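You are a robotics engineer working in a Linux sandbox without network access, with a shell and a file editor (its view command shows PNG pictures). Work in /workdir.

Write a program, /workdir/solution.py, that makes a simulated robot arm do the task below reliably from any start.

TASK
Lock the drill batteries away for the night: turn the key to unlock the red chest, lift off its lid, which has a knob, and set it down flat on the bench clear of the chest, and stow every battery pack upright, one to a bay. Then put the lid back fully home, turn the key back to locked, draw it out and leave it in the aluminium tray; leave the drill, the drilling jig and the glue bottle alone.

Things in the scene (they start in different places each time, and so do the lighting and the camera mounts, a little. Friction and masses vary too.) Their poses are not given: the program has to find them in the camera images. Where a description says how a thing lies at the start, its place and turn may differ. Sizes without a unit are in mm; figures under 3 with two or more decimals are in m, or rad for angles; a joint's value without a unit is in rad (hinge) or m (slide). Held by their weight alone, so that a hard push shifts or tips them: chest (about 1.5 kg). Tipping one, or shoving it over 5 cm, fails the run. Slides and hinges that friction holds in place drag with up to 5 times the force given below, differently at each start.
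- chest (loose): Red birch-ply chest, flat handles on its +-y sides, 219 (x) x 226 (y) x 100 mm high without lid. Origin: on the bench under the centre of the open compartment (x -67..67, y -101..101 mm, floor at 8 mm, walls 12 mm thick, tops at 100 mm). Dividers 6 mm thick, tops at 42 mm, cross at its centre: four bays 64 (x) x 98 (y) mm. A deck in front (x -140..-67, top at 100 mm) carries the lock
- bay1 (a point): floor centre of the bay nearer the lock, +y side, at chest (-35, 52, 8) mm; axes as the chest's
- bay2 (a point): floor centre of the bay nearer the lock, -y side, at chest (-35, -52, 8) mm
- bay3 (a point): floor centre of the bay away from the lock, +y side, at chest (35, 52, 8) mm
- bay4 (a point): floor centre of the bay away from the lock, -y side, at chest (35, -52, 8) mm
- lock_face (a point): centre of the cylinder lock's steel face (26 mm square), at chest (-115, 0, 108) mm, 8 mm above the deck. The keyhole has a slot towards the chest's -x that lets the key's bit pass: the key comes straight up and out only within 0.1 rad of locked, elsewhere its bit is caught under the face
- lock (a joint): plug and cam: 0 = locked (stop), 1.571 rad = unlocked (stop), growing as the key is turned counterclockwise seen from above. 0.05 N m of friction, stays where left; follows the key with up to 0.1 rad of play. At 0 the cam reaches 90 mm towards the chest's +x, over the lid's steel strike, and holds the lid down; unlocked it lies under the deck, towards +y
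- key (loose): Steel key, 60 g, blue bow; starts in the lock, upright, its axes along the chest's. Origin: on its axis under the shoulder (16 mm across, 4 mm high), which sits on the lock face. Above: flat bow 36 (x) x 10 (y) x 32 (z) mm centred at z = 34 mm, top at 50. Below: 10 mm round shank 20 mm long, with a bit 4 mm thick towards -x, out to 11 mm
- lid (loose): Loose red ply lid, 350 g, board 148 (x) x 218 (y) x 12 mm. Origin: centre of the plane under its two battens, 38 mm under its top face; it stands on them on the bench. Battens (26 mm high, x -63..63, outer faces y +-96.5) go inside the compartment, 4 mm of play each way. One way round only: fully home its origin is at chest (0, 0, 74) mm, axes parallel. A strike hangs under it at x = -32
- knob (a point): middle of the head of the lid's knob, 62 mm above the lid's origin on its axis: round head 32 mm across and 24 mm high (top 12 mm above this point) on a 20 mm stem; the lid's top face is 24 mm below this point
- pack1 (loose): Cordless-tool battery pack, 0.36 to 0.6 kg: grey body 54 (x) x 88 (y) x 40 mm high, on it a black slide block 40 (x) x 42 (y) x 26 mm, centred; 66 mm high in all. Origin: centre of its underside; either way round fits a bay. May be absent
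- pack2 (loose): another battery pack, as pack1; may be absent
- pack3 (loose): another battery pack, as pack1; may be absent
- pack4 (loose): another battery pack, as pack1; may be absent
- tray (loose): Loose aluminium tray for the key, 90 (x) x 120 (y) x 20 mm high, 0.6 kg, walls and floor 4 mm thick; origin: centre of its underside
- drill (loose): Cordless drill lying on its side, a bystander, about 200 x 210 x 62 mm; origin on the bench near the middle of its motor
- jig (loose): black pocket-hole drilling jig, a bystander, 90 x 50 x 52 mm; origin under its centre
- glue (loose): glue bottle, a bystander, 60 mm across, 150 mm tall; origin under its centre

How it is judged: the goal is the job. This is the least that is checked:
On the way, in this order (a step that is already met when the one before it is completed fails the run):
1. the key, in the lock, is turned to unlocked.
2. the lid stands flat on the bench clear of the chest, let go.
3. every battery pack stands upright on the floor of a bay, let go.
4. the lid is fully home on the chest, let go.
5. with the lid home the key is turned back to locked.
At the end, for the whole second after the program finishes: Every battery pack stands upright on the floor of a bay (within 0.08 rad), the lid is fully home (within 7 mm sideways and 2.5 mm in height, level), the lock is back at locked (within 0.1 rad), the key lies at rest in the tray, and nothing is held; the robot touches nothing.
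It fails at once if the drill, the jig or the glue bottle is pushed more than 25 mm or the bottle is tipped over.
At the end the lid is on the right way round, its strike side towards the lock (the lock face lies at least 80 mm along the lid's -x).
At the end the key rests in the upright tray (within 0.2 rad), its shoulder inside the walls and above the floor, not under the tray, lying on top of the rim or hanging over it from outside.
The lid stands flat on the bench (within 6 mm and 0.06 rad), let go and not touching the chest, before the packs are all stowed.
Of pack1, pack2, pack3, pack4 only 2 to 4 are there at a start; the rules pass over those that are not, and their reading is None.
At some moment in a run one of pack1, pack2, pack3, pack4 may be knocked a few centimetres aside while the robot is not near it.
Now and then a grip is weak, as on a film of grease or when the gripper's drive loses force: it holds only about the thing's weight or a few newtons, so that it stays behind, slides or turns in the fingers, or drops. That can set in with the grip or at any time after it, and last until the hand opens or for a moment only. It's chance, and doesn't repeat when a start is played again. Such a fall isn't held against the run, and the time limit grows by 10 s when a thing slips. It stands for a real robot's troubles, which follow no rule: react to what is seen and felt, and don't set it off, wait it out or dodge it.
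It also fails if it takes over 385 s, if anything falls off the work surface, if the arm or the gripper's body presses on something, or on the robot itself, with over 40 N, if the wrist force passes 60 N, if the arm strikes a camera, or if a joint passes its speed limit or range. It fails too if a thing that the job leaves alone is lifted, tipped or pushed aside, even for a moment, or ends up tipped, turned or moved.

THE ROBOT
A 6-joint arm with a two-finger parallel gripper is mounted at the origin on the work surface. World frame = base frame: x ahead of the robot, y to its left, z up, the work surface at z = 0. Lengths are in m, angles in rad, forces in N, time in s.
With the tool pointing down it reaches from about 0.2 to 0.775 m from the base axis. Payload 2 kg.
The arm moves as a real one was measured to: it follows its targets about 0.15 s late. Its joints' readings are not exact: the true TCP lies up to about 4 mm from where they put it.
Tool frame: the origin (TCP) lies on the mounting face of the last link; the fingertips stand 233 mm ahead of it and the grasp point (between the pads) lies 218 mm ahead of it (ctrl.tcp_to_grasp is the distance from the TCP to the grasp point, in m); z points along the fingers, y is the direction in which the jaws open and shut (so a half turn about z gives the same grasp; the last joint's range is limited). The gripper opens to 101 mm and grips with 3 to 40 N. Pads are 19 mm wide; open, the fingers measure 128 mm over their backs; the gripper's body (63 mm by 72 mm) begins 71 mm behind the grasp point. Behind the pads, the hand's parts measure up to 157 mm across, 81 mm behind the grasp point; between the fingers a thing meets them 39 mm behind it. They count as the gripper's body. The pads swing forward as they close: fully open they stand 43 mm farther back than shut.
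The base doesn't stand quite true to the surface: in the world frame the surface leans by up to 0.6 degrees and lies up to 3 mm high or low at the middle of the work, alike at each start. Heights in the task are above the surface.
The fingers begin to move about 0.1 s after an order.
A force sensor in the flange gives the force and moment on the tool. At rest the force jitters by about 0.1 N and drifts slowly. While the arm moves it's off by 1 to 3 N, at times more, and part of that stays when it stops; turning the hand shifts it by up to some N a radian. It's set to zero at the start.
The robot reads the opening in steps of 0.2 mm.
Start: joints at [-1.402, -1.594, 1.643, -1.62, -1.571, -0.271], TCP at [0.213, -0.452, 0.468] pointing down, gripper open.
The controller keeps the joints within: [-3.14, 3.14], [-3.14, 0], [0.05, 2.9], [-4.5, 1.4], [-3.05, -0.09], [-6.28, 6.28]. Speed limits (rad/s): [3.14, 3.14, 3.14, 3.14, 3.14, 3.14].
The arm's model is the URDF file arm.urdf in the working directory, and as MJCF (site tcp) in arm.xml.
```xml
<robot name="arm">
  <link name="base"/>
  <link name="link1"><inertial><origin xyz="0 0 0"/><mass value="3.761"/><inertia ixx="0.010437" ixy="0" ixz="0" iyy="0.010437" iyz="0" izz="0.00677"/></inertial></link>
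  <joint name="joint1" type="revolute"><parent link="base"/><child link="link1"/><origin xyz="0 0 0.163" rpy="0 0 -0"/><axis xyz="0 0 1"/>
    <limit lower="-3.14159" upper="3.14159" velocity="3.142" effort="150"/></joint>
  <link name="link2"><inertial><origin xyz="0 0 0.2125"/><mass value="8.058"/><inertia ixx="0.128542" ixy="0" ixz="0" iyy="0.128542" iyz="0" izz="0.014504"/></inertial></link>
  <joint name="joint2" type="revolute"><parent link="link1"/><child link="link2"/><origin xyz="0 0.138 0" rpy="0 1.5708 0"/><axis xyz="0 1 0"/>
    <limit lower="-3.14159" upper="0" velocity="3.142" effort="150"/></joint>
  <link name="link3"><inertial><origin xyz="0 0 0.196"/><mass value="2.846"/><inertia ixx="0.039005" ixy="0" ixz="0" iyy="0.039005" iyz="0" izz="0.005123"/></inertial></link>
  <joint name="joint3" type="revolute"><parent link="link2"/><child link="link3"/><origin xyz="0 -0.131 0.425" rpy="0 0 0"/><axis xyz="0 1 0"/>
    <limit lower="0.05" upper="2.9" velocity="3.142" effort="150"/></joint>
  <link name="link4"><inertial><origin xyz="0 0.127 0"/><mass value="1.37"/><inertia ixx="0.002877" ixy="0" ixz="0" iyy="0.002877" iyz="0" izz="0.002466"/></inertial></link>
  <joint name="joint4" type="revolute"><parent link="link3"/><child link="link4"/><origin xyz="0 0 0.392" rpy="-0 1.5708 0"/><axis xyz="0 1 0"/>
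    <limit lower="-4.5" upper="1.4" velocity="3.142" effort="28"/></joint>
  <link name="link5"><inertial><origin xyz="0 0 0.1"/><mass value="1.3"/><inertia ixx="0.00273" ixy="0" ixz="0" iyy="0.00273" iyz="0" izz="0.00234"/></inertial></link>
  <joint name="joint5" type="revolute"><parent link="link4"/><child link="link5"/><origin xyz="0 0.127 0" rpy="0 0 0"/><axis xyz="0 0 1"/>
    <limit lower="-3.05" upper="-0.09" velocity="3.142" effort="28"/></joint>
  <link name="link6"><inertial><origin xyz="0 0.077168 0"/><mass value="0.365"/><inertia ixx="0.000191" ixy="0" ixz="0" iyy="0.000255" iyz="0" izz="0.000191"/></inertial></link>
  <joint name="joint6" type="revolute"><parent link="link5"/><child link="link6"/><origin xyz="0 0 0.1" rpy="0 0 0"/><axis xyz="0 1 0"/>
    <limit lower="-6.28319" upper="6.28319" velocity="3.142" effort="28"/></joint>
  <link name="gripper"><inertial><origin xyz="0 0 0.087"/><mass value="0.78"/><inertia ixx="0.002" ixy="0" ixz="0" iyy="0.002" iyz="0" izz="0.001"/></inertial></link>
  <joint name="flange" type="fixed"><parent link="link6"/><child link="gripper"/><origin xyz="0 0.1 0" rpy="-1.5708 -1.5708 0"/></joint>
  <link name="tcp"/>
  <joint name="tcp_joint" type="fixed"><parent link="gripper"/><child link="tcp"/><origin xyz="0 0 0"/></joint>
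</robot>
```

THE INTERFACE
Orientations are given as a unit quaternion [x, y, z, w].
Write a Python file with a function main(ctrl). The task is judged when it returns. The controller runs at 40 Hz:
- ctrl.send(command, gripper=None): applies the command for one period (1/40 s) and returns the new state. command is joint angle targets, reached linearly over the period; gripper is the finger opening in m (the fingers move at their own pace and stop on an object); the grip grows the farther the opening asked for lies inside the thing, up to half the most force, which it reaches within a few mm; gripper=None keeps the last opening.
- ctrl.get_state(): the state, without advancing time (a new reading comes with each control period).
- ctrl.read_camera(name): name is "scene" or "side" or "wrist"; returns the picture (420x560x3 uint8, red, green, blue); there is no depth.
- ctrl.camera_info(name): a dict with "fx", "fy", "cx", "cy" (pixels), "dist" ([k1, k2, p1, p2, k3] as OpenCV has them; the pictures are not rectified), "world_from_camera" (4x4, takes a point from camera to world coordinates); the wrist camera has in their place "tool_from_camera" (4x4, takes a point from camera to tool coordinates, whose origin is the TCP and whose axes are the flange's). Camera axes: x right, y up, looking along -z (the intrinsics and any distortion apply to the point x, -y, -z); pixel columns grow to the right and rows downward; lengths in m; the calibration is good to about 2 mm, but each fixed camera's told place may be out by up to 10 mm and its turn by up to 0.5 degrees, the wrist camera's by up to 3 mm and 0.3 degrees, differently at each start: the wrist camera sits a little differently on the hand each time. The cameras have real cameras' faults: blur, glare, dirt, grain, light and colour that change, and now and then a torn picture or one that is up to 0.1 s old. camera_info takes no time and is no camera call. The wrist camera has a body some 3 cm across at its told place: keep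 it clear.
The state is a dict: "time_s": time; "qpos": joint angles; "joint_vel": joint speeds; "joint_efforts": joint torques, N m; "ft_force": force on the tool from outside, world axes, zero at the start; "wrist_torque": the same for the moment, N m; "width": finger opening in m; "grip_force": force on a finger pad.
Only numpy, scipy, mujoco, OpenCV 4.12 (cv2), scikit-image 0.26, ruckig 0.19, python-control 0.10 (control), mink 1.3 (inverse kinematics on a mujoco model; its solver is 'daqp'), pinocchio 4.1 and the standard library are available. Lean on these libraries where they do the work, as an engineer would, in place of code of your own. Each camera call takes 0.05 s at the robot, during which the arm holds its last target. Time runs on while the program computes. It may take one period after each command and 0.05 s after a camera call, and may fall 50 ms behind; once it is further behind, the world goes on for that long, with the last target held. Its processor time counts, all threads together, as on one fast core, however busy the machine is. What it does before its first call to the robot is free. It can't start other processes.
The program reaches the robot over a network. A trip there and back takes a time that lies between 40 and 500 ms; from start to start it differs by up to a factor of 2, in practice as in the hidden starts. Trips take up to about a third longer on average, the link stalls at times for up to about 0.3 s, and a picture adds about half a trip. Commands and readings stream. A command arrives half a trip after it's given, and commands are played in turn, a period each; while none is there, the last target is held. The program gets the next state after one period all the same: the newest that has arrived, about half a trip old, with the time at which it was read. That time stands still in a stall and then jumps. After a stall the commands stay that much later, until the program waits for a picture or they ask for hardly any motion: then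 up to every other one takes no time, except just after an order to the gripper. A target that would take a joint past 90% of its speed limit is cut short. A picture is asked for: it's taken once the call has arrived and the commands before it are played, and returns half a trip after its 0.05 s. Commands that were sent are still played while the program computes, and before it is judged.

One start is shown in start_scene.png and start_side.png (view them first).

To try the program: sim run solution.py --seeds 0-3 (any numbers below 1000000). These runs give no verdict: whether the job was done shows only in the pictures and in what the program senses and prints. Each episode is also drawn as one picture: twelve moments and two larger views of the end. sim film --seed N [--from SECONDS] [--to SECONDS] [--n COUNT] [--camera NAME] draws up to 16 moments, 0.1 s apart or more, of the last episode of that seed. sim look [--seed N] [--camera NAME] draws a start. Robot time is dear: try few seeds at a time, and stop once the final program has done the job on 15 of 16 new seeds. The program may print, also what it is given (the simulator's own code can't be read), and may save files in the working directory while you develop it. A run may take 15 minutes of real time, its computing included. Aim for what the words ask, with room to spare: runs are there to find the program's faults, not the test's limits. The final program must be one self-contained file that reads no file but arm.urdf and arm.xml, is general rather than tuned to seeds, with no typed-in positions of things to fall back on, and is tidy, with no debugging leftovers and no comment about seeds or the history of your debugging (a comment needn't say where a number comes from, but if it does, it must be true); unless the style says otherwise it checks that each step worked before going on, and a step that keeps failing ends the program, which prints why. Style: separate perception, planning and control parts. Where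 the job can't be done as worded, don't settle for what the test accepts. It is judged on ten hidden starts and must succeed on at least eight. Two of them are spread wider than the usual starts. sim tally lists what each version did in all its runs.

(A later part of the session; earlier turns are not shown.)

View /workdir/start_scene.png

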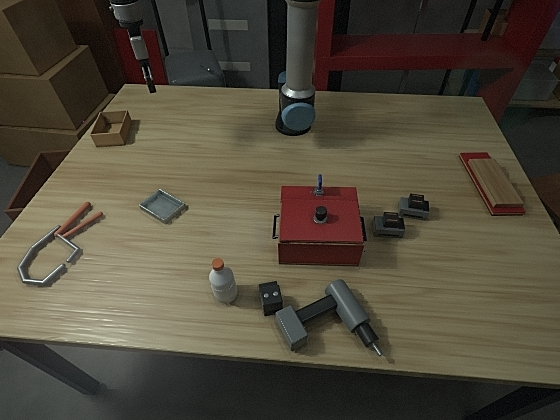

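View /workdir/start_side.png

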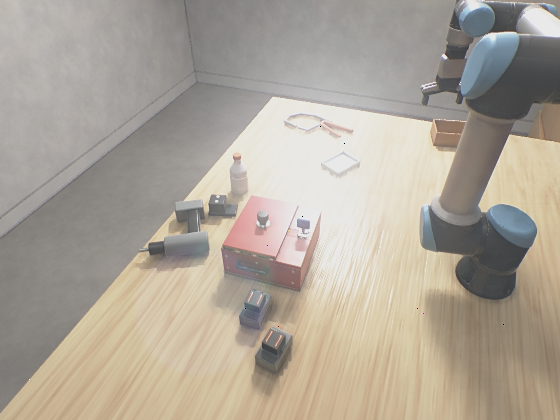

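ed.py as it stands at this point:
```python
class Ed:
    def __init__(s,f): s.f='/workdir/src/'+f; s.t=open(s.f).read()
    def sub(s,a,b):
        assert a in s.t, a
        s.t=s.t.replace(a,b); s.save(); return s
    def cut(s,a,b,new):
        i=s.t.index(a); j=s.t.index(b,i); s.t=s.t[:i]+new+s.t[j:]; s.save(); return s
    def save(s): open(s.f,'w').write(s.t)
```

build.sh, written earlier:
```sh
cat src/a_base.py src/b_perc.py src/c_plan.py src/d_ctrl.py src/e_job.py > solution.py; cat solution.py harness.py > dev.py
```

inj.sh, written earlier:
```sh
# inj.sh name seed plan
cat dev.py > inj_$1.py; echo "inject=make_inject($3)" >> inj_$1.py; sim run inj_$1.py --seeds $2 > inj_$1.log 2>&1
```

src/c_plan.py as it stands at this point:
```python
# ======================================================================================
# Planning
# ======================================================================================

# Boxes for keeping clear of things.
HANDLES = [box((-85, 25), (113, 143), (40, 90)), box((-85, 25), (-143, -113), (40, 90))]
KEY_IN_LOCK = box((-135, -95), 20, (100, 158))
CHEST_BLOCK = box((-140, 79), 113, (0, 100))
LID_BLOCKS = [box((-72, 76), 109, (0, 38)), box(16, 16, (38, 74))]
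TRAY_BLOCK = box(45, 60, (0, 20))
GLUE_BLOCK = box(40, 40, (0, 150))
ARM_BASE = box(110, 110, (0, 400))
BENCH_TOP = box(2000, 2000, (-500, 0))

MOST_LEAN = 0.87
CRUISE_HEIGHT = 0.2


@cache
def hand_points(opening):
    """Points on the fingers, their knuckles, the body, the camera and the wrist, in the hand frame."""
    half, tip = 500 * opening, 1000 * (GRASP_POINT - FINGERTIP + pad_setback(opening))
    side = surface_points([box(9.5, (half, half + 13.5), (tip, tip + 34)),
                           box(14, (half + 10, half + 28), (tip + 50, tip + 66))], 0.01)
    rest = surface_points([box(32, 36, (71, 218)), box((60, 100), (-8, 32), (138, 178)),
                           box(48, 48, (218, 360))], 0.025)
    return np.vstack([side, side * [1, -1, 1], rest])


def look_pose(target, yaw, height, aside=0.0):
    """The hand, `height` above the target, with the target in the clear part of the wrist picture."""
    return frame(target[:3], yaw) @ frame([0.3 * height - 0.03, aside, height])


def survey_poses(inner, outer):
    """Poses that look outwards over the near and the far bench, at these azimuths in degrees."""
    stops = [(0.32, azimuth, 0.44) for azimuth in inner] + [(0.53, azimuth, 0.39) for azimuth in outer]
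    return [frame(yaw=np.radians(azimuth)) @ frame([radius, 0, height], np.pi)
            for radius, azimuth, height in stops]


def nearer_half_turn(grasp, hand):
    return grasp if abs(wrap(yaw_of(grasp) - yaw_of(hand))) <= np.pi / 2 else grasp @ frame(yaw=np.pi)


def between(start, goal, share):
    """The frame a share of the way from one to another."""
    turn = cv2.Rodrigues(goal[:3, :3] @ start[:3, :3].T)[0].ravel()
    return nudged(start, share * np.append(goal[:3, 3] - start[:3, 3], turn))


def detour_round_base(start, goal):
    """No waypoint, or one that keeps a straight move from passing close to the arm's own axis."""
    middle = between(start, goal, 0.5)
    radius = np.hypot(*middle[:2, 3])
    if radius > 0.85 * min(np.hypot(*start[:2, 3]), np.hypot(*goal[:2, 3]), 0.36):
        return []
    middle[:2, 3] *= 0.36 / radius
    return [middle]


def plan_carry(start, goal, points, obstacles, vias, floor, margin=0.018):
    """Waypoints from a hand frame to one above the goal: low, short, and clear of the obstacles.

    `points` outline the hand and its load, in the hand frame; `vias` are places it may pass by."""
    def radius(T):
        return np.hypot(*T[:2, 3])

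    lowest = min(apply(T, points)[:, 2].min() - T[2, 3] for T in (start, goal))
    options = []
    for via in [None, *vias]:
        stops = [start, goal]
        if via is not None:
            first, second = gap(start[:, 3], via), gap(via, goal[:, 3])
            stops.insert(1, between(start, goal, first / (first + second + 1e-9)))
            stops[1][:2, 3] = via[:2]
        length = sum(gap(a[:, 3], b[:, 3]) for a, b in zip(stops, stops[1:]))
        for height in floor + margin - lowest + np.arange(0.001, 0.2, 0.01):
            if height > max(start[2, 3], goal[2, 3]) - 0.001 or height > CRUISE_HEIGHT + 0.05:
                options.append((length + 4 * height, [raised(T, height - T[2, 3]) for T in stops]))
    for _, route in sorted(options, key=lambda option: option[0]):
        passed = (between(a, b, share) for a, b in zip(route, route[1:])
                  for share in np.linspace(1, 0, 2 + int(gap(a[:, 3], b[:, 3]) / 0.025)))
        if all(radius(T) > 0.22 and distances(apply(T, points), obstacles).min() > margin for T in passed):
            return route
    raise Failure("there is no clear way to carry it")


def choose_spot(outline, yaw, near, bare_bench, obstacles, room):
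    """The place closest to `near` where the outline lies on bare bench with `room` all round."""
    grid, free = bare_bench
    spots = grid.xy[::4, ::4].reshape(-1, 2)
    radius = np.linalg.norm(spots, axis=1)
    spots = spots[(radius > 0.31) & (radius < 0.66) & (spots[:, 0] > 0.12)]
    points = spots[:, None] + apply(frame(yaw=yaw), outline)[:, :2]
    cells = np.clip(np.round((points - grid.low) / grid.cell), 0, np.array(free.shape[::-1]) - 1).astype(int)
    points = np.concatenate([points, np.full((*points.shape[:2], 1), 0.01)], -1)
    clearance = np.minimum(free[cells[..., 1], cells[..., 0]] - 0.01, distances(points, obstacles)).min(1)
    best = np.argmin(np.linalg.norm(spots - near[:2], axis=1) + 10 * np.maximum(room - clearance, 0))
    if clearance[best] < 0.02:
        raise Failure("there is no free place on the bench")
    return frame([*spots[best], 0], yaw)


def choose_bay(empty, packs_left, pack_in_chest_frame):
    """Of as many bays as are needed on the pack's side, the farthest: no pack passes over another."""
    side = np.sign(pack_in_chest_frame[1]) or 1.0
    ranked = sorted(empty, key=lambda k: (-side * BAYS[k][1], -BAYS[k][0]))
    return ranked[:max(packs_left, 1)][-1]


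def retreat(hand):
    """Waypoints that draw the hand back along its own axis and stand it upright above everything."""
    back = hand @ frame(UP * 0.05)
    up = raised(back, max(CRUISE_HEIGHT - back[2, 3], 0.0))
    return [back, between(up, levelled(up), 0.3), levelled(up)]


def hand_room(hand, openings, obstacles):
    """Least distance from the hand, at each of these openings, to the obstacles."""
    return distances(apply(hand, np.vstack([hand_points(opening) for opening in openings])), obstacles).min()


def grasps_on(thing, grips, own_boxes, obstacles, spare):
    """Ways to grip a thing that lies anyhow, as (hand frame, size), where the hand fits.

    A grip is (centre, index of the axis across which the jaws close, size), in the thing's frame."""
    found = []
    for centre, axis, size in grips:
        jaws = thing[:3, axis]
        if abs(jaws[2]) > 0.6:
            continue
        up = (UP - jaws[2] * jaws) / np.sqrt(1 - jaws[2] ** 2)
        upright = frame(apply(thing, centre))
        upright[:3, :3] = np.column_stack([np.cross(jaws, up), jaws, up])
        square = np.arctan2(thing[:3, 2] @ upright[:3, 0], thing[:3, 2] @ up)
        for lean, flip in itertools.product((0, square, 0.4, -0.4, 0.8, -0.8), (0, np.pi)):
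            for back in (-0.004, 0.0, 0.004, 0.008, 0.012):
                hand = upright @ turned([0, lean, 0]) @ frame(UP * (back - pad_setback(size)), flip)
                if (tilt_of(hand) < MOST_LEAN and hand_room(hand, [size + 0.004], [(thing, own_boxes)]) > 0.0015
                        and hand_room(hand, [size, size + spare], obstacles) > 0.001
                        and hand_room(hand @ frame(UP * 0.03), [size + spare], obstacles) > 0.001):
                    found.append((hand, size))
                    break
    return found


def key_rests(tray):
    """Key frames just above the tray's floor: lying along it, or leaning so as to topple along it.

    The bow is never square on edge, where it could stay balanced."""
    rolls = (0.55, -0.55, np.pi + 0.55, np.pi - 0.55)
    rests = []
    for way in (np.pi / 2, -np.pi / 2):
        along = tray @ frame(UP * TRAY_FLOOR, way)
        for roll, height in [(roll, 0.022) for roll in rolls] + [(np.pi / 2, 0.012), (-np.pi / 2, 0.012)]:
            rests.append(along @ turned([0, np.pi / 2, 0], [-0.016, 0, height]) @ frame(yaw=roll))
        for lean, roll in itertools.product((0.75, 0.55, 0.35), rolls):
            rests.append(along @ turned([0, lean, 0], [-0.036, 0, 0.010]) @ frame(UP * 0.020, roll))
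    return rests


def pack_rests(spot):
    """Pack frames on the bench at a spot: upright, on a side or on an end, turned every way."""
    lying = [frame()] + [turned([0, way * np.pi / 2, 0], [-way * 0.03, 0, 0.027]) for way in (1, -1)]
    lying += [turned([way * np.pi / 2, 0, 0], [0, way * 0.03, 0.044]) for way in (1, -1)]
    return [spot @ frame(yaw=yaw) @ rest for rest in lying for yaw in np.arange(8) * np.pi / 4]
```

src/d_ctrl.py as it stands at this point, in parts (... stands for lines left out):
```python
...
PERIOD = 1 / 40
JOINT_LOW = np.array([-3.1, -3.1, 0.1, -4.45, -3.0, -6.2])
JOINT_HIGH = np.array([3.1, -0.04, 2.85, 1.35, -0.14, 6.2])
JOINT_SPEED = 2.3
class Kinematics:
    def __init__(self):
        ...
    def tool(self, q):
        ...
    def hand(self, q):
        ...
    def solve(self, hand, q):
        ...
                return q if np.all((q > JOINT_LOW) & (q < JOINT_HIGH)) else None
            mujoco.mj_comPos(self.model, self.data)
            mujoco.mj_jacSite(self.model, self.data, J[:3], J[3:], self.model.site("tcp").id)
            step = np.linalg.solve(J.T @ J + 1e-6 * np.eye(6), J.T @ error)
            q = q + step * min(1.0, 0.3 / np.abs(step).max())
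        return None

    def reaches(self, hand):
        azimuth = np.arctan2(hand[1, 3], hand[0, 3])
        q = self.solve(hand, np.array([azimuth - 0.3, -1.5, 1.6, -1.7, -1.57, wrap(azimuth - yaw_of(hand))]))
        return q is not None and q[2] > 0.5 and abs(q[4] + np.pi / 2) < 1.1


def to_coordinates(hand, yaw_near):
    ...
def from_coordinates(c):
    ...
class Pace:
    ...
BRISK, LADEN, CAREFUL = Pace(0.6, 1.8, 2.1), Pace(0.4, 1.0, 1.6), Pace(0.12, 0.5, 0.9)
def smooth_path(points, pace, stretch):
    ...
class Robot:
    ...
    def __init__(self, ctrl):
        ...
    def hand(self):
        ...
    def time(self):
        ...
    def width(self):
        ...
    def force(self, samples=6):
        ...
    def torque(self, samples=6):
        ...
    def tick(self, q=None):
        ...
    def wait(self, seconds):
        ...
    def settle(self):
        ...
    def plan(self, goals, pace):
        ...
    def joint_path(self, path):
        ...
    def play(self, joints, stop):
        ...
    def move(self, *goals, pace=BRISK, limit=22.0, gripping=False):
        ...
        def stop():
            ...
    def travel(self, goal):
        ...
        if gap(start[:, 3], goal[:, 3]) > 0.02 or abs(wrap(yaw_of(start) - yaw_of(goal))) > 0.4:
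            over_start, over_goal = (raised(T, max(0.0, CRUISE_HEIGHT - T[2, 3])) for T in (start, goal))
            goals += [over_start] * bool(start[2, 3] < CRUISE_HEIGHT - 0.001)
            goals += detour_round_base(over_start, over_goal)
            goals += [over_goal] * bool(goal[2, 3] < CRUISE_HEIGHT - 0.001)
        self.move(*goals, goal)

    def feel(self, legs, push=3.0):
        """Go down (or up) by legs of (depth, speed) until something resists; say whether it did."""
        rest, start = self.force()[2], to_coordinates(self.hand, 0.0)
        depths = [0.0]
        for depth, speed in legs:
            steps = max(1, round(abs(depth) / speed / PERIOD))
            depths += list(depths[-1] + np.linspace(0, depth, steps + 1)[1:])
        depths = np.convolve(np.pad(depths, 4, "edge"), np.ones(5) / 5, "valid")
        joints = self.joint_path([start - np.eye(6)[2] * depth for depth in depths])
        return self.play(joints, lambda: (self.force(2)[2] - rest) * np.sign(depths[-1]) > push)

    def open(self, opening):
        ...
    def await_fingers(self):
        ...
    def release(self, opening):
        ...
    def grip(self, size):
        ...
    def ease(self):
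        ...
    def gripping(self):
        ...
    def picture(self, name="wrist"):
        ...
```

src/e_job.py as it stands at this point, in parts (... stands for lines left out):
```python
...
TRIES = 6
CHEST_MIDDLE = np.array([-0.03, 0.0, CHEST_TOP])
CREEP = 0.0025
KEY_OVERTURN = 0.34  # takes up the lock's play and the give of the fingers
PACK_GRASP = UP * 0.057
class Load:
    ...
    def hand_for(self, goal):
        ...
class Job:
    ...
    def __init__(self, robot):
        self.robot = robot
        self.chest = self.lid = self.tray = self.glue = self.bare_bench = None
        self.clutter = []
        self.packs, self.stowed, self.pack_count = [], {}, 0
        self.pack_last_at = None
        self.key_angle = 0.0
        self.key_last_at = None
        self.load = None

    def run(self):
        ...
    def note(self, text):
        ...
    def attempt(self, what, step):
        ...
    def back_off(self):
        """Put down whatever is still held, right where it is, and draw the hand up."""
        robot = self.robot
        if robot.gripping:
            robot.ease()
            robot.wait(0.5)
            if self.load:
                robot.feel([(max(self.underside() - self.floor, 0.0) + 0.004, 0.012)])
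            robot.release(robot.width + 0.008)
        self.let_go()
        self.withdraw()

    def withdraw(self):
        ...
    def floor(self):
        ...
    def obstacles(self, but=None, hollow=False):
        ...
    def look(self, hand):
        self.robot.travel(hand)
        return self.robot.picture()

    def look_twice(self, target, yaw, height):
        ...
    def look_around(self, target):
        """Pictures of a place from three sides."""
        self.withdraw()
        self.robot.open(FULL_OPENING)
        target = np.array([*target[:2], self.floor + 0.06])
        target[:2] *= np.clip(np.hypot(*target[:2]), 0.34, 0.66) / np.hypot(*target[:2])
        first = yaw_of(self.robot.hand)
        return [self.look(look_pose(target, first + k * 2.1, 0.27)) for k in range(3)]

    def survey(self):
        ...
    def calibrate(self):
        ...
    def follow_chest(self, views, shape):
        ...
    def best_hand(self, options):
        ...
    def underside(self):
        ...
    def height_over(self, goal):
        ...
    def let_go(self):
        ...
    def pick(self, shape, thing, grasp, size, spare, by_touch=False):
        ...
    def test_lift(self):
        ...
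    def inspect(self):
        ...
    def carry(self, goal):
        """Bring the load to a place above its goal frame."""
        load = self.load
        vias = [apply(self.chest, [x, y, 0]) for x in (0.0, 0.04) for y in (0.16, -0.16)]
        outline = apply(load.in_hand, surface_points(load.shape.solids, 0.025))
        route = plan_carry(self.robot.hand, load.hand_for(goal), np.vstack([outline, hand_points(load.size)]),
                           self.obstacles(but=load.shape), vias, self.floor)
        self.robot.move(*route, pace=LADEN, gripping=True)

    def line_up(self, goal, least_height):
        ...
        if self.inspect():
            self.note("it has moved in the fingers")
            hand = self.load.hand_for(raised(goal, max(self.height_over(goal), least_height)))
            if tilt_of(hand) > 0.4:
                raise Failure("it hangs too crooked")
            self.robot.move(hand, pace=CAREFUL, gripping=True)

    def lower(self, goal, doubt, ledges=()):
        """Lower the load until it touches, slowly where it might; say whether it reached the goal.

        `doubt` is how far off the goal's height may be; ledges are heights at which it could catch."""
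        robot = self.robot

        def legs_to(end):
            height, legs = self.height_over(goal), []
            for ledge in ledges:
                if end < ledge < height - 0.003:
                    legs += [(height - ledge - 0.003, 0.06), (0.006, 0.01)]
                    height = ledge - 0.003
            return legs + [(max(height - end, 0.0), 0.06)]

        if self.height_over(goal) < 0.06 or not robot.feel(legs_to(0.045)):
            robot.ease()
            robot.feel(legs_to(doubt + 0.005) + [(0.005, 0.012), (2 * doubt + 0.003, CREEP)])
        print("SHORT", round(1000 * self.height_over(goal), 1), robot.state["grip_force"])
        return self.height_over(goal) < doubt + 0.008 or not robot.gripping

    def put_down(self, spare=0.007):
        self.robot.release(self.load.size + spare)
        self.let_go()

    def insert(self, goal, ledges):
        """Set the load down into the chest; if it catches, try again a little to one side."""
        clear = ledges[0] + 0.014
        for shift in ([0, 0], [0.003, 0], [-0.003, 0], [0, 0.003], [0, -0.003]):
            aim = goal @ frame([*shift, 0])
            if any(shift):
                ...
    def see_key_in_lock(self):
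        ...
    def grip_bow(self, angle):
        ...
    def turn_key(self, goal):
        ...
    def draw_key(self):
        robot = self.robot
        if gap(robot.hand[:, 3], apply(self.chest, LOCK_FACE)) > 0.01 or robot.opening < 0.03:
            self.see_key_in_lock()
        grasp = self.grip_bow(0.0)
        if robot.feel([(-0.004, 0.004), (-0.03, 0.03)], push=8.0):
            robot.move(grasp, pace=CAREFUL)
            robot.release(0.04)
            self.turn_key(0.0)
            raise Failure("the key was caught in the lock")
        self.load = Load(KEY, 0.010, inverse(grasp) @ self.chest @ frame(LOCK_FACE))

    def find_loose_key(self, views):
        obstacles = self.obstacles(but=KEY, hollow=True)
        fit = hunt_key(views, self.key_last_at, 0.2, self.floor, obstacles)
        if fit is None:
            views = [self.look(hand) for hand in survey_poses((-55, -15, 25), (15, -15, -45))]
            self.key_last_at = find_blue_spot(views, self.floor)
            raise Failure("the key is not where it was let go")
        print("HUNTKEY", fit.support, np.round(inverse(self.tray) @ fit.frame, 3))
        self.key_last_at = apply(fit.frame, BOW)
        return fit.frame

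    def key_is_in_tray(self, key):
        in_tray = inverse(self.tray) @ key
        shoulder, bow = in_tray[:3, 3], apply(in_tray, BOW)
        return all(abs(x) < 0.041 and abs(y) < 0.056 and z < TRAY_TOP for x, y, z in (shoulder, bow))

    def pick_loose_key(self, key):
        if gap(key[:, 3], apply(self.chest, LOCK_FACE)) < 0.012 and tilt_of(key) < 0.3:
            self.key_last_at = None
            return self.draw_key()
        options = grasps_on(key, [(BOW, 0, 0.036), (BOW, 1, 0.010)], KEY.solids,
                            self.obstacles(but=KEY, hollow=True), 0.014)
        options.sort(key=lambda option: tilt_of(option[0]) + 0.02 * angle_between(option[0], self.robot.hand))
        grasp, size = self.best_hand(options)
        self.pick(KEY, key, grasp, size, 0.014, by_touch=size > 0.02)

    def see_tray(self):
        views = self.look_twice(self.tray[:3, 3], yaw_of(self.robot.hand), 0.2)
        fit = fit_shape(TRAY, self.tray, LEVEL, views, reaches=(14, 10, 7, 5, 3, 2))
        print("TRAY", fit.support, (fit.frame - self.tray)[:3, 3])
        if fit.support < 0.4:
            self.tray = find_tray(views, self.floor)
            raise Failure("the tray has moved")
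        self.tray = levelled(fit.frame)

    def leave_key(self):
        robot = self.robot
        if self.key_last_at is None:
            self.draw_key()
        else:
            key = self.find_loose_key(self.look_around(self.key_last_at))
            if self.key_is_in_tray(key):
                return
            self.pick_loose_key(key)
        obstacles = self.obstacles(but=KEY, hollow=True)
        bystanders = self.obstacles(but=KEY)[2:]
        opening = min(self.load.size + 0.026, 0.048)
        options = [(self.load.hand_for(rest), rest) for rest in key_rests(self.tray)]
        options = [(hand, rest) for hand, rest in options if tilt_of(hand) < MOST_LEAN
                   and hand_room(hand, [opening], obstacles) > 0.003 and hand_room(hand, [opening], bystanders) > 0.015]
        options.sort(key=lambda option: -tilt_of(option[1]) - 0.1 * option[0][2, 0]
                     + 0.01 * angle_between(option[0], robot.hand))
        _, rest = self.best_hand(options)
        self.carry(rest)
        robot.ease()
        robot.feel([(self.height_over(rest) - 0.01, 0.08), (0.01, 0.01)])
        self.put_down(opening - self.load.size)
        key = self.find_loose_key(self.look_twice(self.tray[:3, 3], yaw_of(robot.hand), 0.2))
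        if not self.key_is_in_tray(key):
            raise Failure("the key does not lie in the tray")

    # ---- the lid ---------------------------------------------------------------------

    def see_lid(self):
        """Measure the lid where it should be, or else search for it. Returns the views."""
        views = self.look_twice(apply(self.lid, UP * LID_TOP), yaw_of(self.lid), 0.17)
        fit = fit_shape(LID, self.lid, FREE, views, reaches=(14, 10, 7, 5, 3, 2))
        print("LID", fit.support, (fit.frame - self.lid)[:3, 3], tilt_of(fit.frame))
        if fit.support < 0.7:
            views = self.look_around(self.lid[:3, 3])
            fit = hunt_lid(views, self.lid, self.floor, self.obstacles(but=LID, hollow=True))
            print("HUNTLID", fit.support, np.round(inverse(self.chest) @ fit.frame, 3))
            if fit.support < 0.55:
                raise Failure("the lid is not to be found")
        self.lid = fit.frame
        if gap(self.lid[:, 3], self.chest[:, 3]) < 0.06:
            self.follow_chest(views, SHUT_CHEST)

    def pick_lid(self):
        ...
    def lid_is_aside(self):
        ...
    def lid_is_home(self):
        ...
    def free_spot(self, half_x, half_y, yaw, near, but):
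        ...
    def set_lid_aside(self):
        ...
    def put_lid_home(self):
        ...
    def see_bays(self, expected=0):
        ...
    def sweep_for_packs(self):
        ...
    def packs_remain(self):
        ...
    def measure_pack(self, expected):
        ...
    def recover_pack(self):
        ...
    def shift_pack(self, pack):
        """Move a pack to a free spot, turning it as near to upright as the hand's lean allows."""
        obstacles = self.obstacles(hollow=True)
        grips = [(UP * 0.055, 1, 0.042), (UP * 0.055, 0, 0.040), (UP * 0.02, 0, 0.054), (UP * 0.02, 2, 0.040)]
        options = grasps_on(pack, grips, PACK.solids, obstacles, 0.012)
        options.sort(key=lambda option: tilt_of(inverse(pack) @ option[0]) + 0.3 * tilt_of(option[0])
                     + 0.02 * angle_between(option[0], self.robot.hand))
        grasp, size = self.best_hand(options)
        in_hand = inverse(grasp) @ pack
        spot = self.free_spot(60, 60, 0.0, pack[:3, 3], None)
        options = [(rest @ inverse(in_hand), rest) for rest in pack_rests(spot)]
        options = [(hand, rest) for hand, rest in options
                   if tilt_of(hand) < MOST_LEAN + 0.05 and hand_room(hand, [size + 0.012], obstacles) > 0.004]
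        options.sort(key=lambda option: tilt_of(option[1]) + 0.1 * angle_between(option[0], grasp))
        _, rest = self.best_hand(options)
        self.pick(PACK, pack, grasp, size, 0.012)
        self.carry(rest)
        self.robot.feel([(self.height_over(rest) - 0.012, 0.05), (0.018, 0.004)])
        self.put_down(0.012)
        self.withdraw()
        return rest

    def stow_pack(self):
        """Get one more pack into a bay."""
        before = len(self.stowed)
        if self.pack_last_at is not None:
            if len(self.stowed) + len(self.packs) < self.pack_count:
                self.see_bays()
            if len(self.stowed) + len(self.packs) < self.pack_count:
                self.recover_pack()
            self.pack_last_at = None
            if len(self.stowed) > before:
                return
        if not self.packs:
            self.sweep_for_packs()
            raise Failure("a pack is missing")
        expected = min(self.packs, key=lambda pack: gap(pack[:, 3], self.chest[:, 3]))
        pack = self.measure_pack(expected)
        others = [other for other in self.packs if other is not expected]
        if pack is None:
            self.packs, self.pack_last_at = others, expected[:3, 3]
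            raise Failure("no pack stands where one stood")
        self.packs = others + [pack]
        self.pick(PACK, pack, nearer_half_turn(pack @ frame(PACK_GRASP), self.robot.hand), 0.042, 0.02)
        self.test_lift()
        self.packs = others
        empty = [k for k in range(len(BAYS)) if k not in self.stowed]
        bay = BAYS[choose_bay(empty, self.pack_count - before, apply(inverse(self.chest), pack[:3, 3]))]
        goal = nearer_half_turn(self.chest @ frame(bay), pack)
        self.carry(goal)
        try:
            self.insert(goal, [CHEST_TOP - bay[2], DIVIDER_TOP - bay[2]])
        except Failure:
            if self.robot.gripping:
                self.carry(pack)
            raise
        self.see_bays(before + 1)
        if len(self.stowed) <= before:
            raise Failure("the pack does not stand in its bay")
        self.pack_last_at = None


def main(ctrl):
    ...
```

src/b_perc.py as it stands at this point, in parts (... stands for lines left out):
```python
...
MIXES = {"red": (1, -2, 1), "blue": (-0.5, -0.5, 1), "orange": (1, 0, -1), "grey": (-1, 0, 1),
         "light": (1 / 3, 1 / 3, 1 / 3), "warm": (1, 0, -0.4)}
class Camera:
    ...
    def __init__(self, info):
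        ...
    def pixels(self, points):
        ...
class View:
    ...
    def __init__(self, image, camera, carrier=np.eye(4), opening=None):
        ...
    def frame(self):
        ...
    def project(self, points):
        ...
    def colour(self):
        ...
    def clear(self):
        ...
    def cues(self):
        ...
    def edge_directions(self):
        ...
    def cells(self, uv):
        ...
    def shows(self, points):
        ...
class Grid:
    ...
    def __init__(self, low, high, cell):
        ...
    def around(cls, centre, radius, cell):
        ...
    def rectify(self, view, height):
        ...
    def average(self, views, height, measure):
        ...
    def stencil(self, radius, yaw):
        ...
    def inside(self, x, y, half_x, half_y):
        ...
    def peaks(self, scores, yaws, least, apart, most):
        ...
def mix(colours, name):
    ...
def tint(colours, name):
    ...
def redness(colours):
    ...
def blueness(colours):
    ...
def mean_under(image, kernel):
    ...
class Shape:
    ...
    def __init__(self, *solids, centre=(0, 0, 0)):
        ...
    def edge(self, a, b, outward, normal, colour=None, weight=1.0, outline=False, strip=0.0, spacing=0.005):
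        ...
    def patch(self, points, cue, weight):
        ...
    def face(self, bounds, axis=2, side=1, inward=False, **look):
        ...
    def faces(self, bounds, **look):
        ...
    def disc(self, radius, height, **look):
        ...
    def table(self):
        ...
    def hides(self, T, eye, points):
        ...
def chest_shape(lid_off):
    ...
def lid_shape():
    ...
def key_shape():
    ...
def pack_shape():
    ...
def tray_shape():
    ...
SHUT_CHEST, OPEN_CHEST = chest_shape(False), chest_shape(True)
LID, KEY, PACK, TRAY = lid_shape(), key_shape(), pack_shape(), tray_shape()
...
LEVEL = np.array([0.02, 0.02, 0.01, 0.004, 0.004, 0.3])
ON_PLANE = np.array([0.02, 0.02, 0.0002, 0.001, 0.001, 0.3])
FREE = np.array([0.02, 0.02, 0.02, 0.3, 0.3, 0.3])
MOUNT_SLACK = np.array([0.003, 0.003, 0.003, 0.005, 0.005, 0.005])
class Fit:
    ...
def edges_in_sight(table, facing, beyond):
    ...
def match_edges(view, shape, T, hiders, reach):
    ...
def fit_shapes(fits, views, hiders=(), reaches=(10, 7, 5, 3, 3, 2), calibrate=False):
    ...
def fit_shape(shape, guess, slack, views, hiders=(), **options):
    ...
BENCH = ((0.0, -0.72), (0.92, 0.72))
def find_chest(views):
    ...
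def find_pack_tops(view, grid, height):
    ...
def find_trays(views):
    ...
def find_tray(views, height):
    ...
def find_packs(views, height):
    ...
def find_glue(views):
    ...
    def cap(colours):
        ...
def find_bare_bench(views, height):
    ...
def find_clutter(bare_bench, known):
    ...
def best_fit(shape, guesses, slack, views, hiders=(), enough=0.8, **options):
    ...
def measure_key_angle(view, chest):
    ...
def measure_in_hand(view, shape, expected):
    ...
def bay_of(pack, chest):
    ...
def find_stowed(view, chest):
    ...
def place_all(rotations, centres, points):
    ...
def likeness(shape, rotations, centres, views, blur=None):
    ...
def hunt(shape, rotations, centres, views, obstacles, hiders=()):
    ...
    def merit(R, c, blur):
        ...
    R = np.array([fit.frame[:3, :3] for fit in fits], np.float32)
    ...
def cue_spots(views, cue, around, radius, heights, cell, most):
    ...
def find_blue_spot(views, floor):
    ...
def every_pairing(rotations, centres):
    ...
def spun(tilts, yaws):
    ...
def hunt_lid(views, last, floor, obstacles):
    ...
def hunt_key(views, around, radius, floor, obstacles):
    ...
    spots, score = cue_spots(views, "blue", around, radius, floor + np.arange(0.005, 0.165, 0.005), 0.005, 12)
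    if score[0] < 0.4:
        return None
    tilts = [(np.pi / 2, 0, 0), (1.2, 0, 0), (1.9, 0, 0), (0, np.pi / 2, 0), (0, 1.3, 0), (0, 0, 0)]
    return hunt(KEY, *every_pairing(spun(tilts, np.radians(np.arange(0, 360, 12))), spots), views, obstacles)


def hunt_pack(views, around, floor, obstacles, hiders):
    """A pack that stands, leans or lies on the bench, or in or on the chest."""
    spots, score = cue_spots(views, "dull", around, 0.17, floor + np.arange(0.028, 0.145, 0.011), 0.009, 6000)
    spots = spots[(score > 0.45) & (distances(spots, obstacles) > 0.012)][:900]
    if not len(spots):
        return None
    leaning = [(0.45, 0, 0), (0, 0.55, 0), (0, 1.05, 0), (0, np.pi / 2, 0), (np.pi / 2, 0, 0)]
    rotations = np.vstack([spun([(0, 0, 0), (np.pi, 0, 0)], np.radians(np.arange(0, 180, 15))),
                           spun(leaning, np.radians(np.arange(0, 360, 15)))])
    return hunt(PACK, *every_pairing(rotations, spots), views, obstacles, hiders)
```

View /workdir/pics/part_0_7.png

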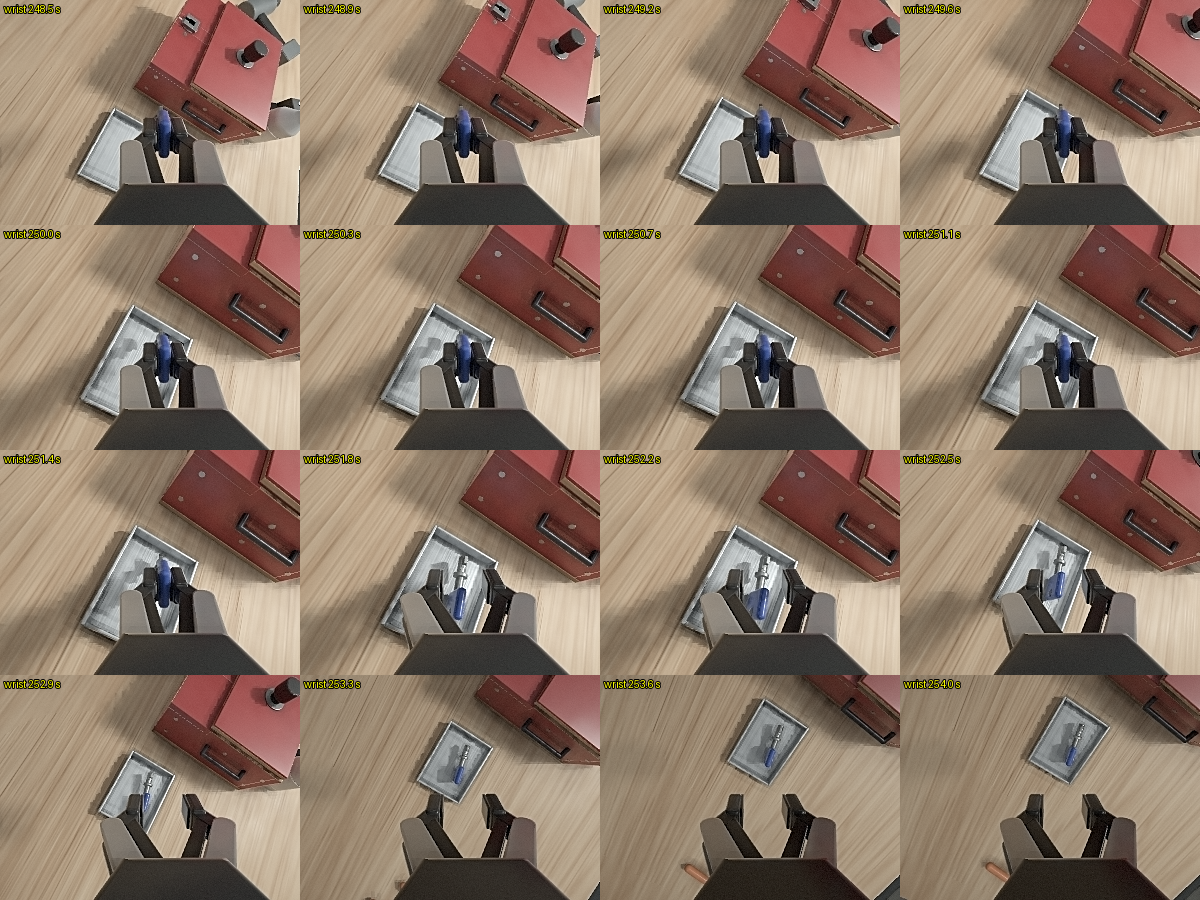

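```bash
cd /workdir; python - <<'E'
from ed import Ed
c=Ed('c_plan.py')
c.sub('rolls = (0.55, -0.55, np.pi + 0.55, np.pi - 0.55)','rolls = (1.0, -1.0, np.pi + 1.0, np.pi - 1.0)')
c.sub('[(roll, 0.022) for roll in rolls] + [(np.pi / 2, 0.012), (-np.pi / 2, 0.012)]','[(roll, 0.022) for roll in half_rolls] + [(np.pi / 2, 0.012), (-np.pi / 2, 0.012)]')
c.sub('    rests = []\n','    half_rolls = (0.75, -0.75, np.pi + 0.75, np.pi - 0.75)\n    rests = []\n')
c.sub('def key_rests','''def plan_drag(key, obstacles):
    """For a key with no room round it: shut-hand frames on its bow, each with a shift into the open."""
    outline = apply(key, surface_points(KEY.solids, 0.01))
    raised_things = [(T, [solid for solid in boxes if apply(T, solid)[1, 2] > outline[:, 2].min() + 0.009])
                     for T, boxes in obstacles]
    shifts = [apply(frame(yaw=yaw), [0.04, 0, 0]) for yaw in np.arange(16) * np.pi / 8]
    shifts = [shift for shift in shifts if distances(outline + shift / 2, raised_things).min() > -0.001]
    if not shifts:
        return []
    shift = max(shifts, key=lambda shift: distances(apply(key, BOW) + shift, raised_things))
    hands = [frame(apply(key, BOW) + UP * (0.005 + 0.01 * lean), yaw) @ turned([0, lean, 0])
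             @ frame(UP * (FINGERTIP - GRASP_POINT)) for lean in (0, 0.35, 0.7) for yaw in np.arange(8) * np.pi / 4]
    return [(hand, shift) for hand in hands
            if min(hand_room(frame(k * shift) @ hand, [0.0], obstacles) for k in (0, 1)) > 0.003]


def key_rests''')
c.sub('''        if via is not None:
            first''','''        if via is not None:
            first''')
d=Ed('d_ctrl.py')
d.sub('''    def feel(self, legs, push=3.0):
        """Go down (or up) by legs of (depth, speed) until something resists; say whether it did."""''','''    def feel(self, legs, push=3.0, gripping=False):
        """Go down (or up) by legs of (depth, speed) until something resists; say whether it did."""''')
d.sub('''        return self.play(joints, lambda: (self.force(2)[2] - rest) * np.sign(depths[-1]) > push)
''','''        stopped = self.play(joints, lambda: (self.force(2)[2] - rest) * np.sign(depths[-1]) > push
                            or (gripping and not self.gripping))
        if gripping and not self.gripping:
            raise Failure("it slipped out of the fingers")
        return stopped
''')
d.sub('''    def reaches(self, hand):''','''    def within_reach(self, hand):
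        """The hand frame, or one moved along the arm's radius until the arm gets there with ease."""
        outward = np.append(hand[:2, 3], 0) / np.hypot(*hand[:2, 3])
        hand = frame(outward * max(0.27 - np.hypot(*hand[:2, 3]), 0)) @ hand
        for _ in range(20):
            if self.reaches(hand):
                break
            hand = frame(-0.01 * outward) @ hand
        return hand

    def reaches(self, hand):''')
j=Ed('e_job.py')
j.sub('        self.robot.travel(hand)\n','        self.robot.travel(self.robot.kinematics.within_reach(hand))\n')
j.sub('''        target[:2] *= np.clip(np.hypot(*target[:2]), 0.34, 0.66) / np.hypot(*target[:2])
''','')
j.cut('    def lower(','    def put_down','''    def lower(self, goal, doubt, ledges=()):
        """Lower the load until it touches, slowly where it might; say whether it reached the goal.

        `doubt` is how far off the goal's height may be; ledges are heights at which it could catch.
        There is a halt just before the fingers could strike the load if it had dropped, and the grip
        is eased only from there, where a slip does no more than set it down."""
        robot, load = self.robot, self.load
        top = max(apply(load.in_hand, corners(solid))[:, 2].max() for solid in load.shape.solids)
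        halt = top + FINGERTIP - GRASP_POINT - pad_setback(load.size) + 0.002

        def legs_to(end, speed):
            height, legs = self.height_over(goal), []
            for ledge in ledges:
                if end < ledge < height:
                    legs += [(max(height - ledge - 0.003, 0.0), speed), (min(height - ledge, 0.003) + 0.003, 0.01)]
                    height = ledge - 0.003
            return legs + [(max(height - end, 0.0), speed)]

        if self.height_over(goal) < halt + 0.003 or not robot.feel(legs_to(halt, 0.06), gripping=True):
            robot.ease()
            robot.feel(legs_to(doubt + 0.005, 0.03) + [(0.005, 0.012), (2 * doubt + 0.003, CREEP)], gripping=True)
        print("SHORT", round(1000 * self.height_over(goal), 1), robot.state["grip_force"])
        return self.height_over(goal) < doubt + 0.008

''')
j.sub('''        route = plan_carry(self.robot.hand, load.hand_for(goal), np.vstack([outline, hand_points(load.size)]),
                           self.obstacles(but=load.shape), vias, self.floor)
''','''        start, route = self.robot.hand, []
        way_up = apply(start, outline) + np.arange(0, 0.08, 0.02)[:, None, None] * UP
        if self.underside() < self.floor + 0.03 and distances(way_up, [(self.chest, HANDLES)]).min() < 0:
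            side = np.sign(apply(inverse(self.chest), start[:3, 3])[1])
            start = frame(0.035 * side * self.chest[:3, 1] + 0.003 * UP) @ start
            route.append(start)
        route += plan_carry(start, load.hand_for(goal), np.vstack([outline, hand_points(load.size)]),
                            self.obstacles(but=load.shape), vias, self.floor)
''')
j.sub('(-0.03, 0.03)], push=8.0)','(-0.018, 0.03), (-0.036, 0.08)], push=8.0)')
j.sub('''        robot.ease()
        robot.feel([(self.height_over(rest) - 0.01, 0.08), (0.01, 0.01)])
''','''        self.lower(rest, 0.0)
''')
j.sub('''        self.robot.feel([(self.height_over(rest) - 0.012, 0.05), (0.018, 0.004)])
''','''        self.lower(rest, 0.005)
''')
j.cut('        options = grasps_on(key,','    def see_tray','''        obstacles = self.obstacles(but=KEY, hollow=True)
        flat = abs(key[2, 1]) > 0.8
        if flat:
            key = laid_flat(key)
        options = grasps_on(key, [(BOW, 0, 0.036), (BOW, 1, 0.010)], KEY.solids, obstacles, 0.012)
        if not options and flat:
            self.drag_key(*self.best_hand(plan_drag(key, obstacles)))
            raise Failure("the key had to be drawn into the open first")
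        options.sort(key=lambda option: tilt_of(option[0]) + 0.02 * angle_between(option[0], self.robot.hand))
        grasp, size = self.best_hand(options)
        self.pick(KEY, key, grasp, size, 0.012, by_touch=flat)

    def drag_key(self, hand, shift):
        """Press lightly on the bow with the shut fingers and slide the key along."""
        robot = self.robot
        robot.open(0.0)
        robot.travel(raised(hand, 0.04))
        robot.await_fingers()
        robot.move(raised(hand, 0.008), pace=CAREFUL, limit=8.0)
        if robot.feel([(0.02, CREEP)], push=5.0):
            robot.move(frame(shift - 0.0003 * UP) @ robot.hand, pace=Pace(0.03, 0.3, 0.5), limit=25.0)
            self.key_last_at = self.key_last_at + shift

''')
j.sub('''        if fit.support < 0.7:
            views = self.look_around(self.lid''','''        if fit.support < (0.55 if np.linalg.norm((fit.frame - self.lid)[:3, 3]) < 0.006 else 0.75):
            views = self.look_around(self.lid''')
j.sub('''        self.packs = others + [pack]
        self.pick(PACK, pack, nearer_half_turn(pack @ frame(PACK_GRASP), self.robot.hand), 0.042, 0.02)
''','''        self.packs = others
        grasp = nearer_half_turn(pack @ frame(PACK_GRASP), self.robot.hand)
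        grasps = [hand for hand in (grasp, grasp @ frame(yaw=np.pi)) if hand_room(hand, [0.058], self.obstacles()) > 0]
        if not grasps:
            self.pack_last_at = pack[:3, 3]
            self.packs.append(self.shift_pack(pack))
            raise Failure("the pack had to be moved into the open first")
        self.packs = others + [pack]
        self.pick(PACK, pack, grasps[0], 0.042, 0.016)
''')
Ed('b_perc.py').sub('def hunt_pack(','''def laid_flat(key):
    """The key's frame, levelled about its bow: pictures show the slope of so small a thing poorly."""
    shank = np.append(key[:2, 2], 0) / np.hypot(*key[:2, 2])
    face = UP * np.sign(key[2, 1])
    flat = frame(apply(key, BOW) - shank * BOW[2])
    flat[:3, :3] = np.column_stack([np.cross(face, shank), face, shank])
    return flat


def hunt_pack(''')
E
sed -i 's/pack_count = \[\], {}, 0/pack_count = [], {}, 0/' src/e_job.py; grep -n "hand_room(hand, \[0.058" src/e_job.py; sh build.sh
sh inj.sh a 3 "{('key',1):(0.3,0.002)}" &
sh inj.sh b 7 "{('pack',1):(0.8,0.002)}" &
sh inj.sh c 6 "{('pack',1):(2.5,0.002),('lid',2):(0.9,0.002)}" &
sim run dev.py --seeds 8 > n8.log &
wait; grep -hv "INSPECT\|SHORT" inj_[abc].log n8.log
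```

```text
602:        grasps = [hand for hand in (grasp, grasp @ frame(yaw=np.pi)) if hand_room(hand, [0.058], self.obstacles()) > 0]
seed 3: ran (251.17 s, 13.93 s of it while the program computed)
  peaks (forces smoothed over 0.04 s; joint_speed as a share of its limit): {'wrist_N': 31.48, 'joint_speed': 0.69}
  printed:
     17.7 s  done: survey the bench
     32.2 s  done: measure the chest
    KEY 1.5400000000000016 0.35301719599625775 0.00946
     44.6 s  done: unlock the chest
    LID 0.8489927819649594 [ 0.0005  0.0003 -0.0001] 0.017651696311999105
     54.6 s  failed to set the lid aside: it slid in the fingers
    LID 0.8417974206253451 [-0.0004  0.0003 -0.0002] 0.016397243411877604
    LID 0.9859375 [-0.0009 -0.0005 -0.0003] 0.008259308390986384
     84.6 s  done: set the lid aside
     86.8 s  done: look into the chest
     86.8 s  done: count the packs
    PACK 0.9021479713603818 [-0.0054 -0.0008  0.001 ]
    112.3 s  done: stow a pack
    112.3 s  done: count the packs
    PACK 0.8956757857629823 [-0.0304  0.0721 -0.0019]
    PACK 0.879485572563934 [ 0.0005 -0.0007  0.0018]
    144.3 s  done: stow a pack
    159.2 s  done: count the packs
    LID 0.9741935483870968 [ 0.0004 -0.0001  0.0003] 0.010345590642450109
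    LID 0.9703157500885035 [ 0.0003 -0.0007 -0.0003] 0.0022890868480737927
    185.0 s  done: put the lid home
    TRAY 0.8908765784710263 [-0.0007  0.002   0.0002]
    188.6 s  done: measure the tray
    KEY -0.0799999999999998 0.41554195616664047 0.00946
    201.9 s  done: lock the chest
    INJECT 207.9
    210.3 s  failed to leave the key in the tray: it slipped out of the fingers
    HUNTKEY 0.7141373433543581 [[ 0.869 -0.227 -0.439  0.132]
     [-0.484 -0.21  -0.849 -0.03 ]
     [ 0.101  0.951 -0.292  0.016]
     [ 0.     0.     0.     1.   ]]
    HUNTKEY 0.8428933333640329 [[ 0.937 -0.33  -0.117  0.003]
     [-0.143 -0.055 -0.988  0.016]
     [ 0.319  0.942 -0.098  0.016]
     [ 0.     0.     0.     1.   ]]
    246.8 s  done: leave the key in the tray
    data/j_1192016.pkl
seed 3 drawn, picture: /workdir/pics/film_22_3.png
1 run
seed 7: ran (268.42 s, 13.47 s of it while the program computed)
  peaks (forces smoothed over 0.04 s; joint_speed as a share of its limit): {'wrist_N': 24.34, 'joint_speed': 0.69}
  printed:
     18.6 s  done: survey the bench
     33.6 s  done: measure the chest
    KEY 1.5200000000000016 0.37947833259132985 0.00946
     47.4 s  done: unlock the chest
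    LID 0.9812419167283783 [0.0011 0.     0.0001] 0.014844580121650906
    LID 0.9953125 [-0.0006 -0.0005 -0.0002] 0.007133117788592593
     75.3 s  done: set the lid aside
     77.6 s  done: look into the chest
     77.6 s  done: count the packs
    PACK 0.9731334241862085 [-0.0573 -0.0255 -0.0022]
    PACK 0.9403341288782816 [ 0.0009 -0.0002  0.0005]
    INJECT 94.8
     96.5 s  failed to stow a pack: it slipped out of the fingers
    HUNTPACK 0.6797276190853163 [[ 0.016 -0.942 -0.336 -0.008]
     [ 0.028 -0.336  0.942  0.136]
     [-0.999 -0.024  0.021  0.027]
     [ 0.     0.     0.     1.   ]]
    PACK 0.8884862738181928 [ 0.0008  0.0006 -0.0019]
    157.0 s  done: stow a pack
    157.0 s  done: count the packs
    PACK 0.9280309968225698 [-0.0021 -0.0022 -0.0014]
    185.4 s  done: stow a pack
    199.8 s  done: count the packs
    LID 0.982200647249191 [-0.     -0.0001  0.0002] 0.016364139506678102
    LID 0.9757281553398058 [ 0.0001 -0.0005 -0.0001] 0.004680928616651112
    227.5 s  done: put the lid home
    TRAY 0.9851880104641924 [-0.0023  0.0022 -0.0003]
    231.6 s  done: measure the tray
    KEY -0.0799999999999998 0.3695255839135226 0.00946
    245.0 s  done: lock the chest
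    HUNTKEY 0.700475643291844 [[ 0.657 -0.186  0.73  -0.012]
     [ 0.643 -0.368 -0.672  0.016]
     [ 0.393  0.911 -0.122  0.01 ]
     [ 0.     0.     0.     1.   ]]
    265.4 s  done: leave the key in the tray
    data/j_1176642.pkl
seed 7 drawn, picture: /workdir/pics/film_23_7.png
1 run
seed 6: ran (274.7 s, 18.14 s of it while the program computed)
  peaks (forces smoothed over 0.04 s; joint_speed as a share of its limit): {'wrist_N': 23.74, 'joint_speed': 0.69}
  printed:
     20.0 s  done: survey the bench
     35.8 s  done: measure the chest
    KEY 1.6200000000000017 0.3721753442459922 0.009245
     50.5 s  done: unlock the chest
    LID 0.6961761783549976 [ 0.0011  0.0001 -0.    ] 0.015865915442228724
    LID 0.91026971345028 [-0.001  -0.0001 -0.0004] 0.005984164097157619
     80.4 s  done: set the lid aside
     83.1 s  done: look into the chest
     83.1 s  done: count the packs
    PACK 0.9216531218698556 [-0.0073 -0.002   0.0064]
    INJECT 98.7
    100.4 s  failed to stow a pack: it slipped out of the fingers
    103.8 s  done: stow a pack
    103.8 s  done: count the packs
    PACK 0.9309201621014509 [0.0129 0.0602 0.0062]
    PACK 0.863173444184617 [-0.0005 -0.0002 -0.0003]
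    134.5 s  done: stow a pack
    150.9 s  done: count the packs
    LID 0.9854838709677419 [0.0003 0.0001 0.0001] 0.01567482438656651
    INJECT 165.6
    167.5 s  failed to put the lid home: it slipped out of the fingers
    LID 0.3068254649240115 [-0.0034 -0.0036 -0.0163] 0.11267765174810611
    HUNTLID 0.8047427418331768 [[ 0.822 -0.022  0.569 -0.018]
     [ 0.237  0.922 -0.307  0.025]
     [-0.517  0.388  0.763  0.091]
     [ 0.     0.     0.     1.   ]]
    196.8 s  failed to put the lid home: it slid in the fingers
    LID 0.7704081182534095 [ 0.0005 -0.0009 -0.0009] 0.7144624255542034
    LID 0.6955086022704668 [ 0.0008 -0.0003 -0.0013] 0.012265914642325458
    230.2 s  done: put the lid home
    TRAY 0.95351198689485 [-0.006   0.0032  0.006 ]
    235.0 s  done: measure the tray
    KEY -0.0799999999999998 0.2814602925749877 0.009675
    249.7 s  done: lock the chest
    HUNTKEY 0.8016180845583506 [[-0.807  0.019  0.59  -0.005]
     [ 0.573  0.27   0.774 -0.032]
     [-0.145  0.963 -0.229  0.018]
     [ 0.     0.     0.     1.   ]]
    271.2 s  done: leave the key in the tray
    data/j_1205408.pkl
seed 6 drawn, picture: /workdir/pics/film_24_6.png
1 run
seed 8: ran (210.27 s, 8.38 s of it while the program computed)
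  peaks (forces smoothed over 0.04 s; joint_speed as a share of its limit): {'wrist_N': 24.12, 'joint_speed': 0.68}
  printed:
     18.1 s  done: survey the bench
     31.9 s  done: measure the chest
    KEY 1.5000000000000016 0.36184874048060556 0.00946
     44.5 s  done: unlock the chest
    LID 0.7602228928364216 [-0.0001  0.0001 -0.0005] 0.00978794187714597
    LID 0.9440297292843738 [-0.0002 -0.0005 -0.0004] 0.01552171354349408
     71.4 s  done: set the lid aside
     73.6 s  done: look into the chest
     73.6 s  done: count the packs
    PACK 0.9182587850077151 [-0.0044 -0.0017  0.0014]
     98.2 s  done: stow a pack
     98.2 s  done: count the packs
    PACK 0.9289012344600263 [0.0022 0.0748 0.0011]
    PACK 0.8886748508402391 [-0.0005  0.     -0.0002]
    128.2 s  done: stow a pack
    143.2 s  done: count the packs
    LID 0.982200647249191 [ 0.0008  0.0001 -0.    ] 0.017091487346264516
    LID 0.9634792385299187 [ 0.0004 -0.0006  0.0001] 0.005969518464063077
    169.0 s  done: put the lid home
    TRAY 0.9295054376441265 [-0.0019  0.0017  0.0024]
    173.3 s  done: measure the tray
    KEY -0.0799999999999998 0.42085880872834813 0.00946
    186.6 s  done: lock the chest
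    HUNTKEY 0.8554586037978479 [[ 0.85  -0.08  -0.521  0.011]
     [-0.527 -0.176 -0.832  0.024]
     [-0.025  0.981 -0.192  0.015]
     [ 0.     0.     0.     1.   ]]
    207.0 s  done: leave the key in the tray
    data/j_1204170.pkl
seed 8 drawn, picture: /workdir/pics/film_25_8.png
1 run
```

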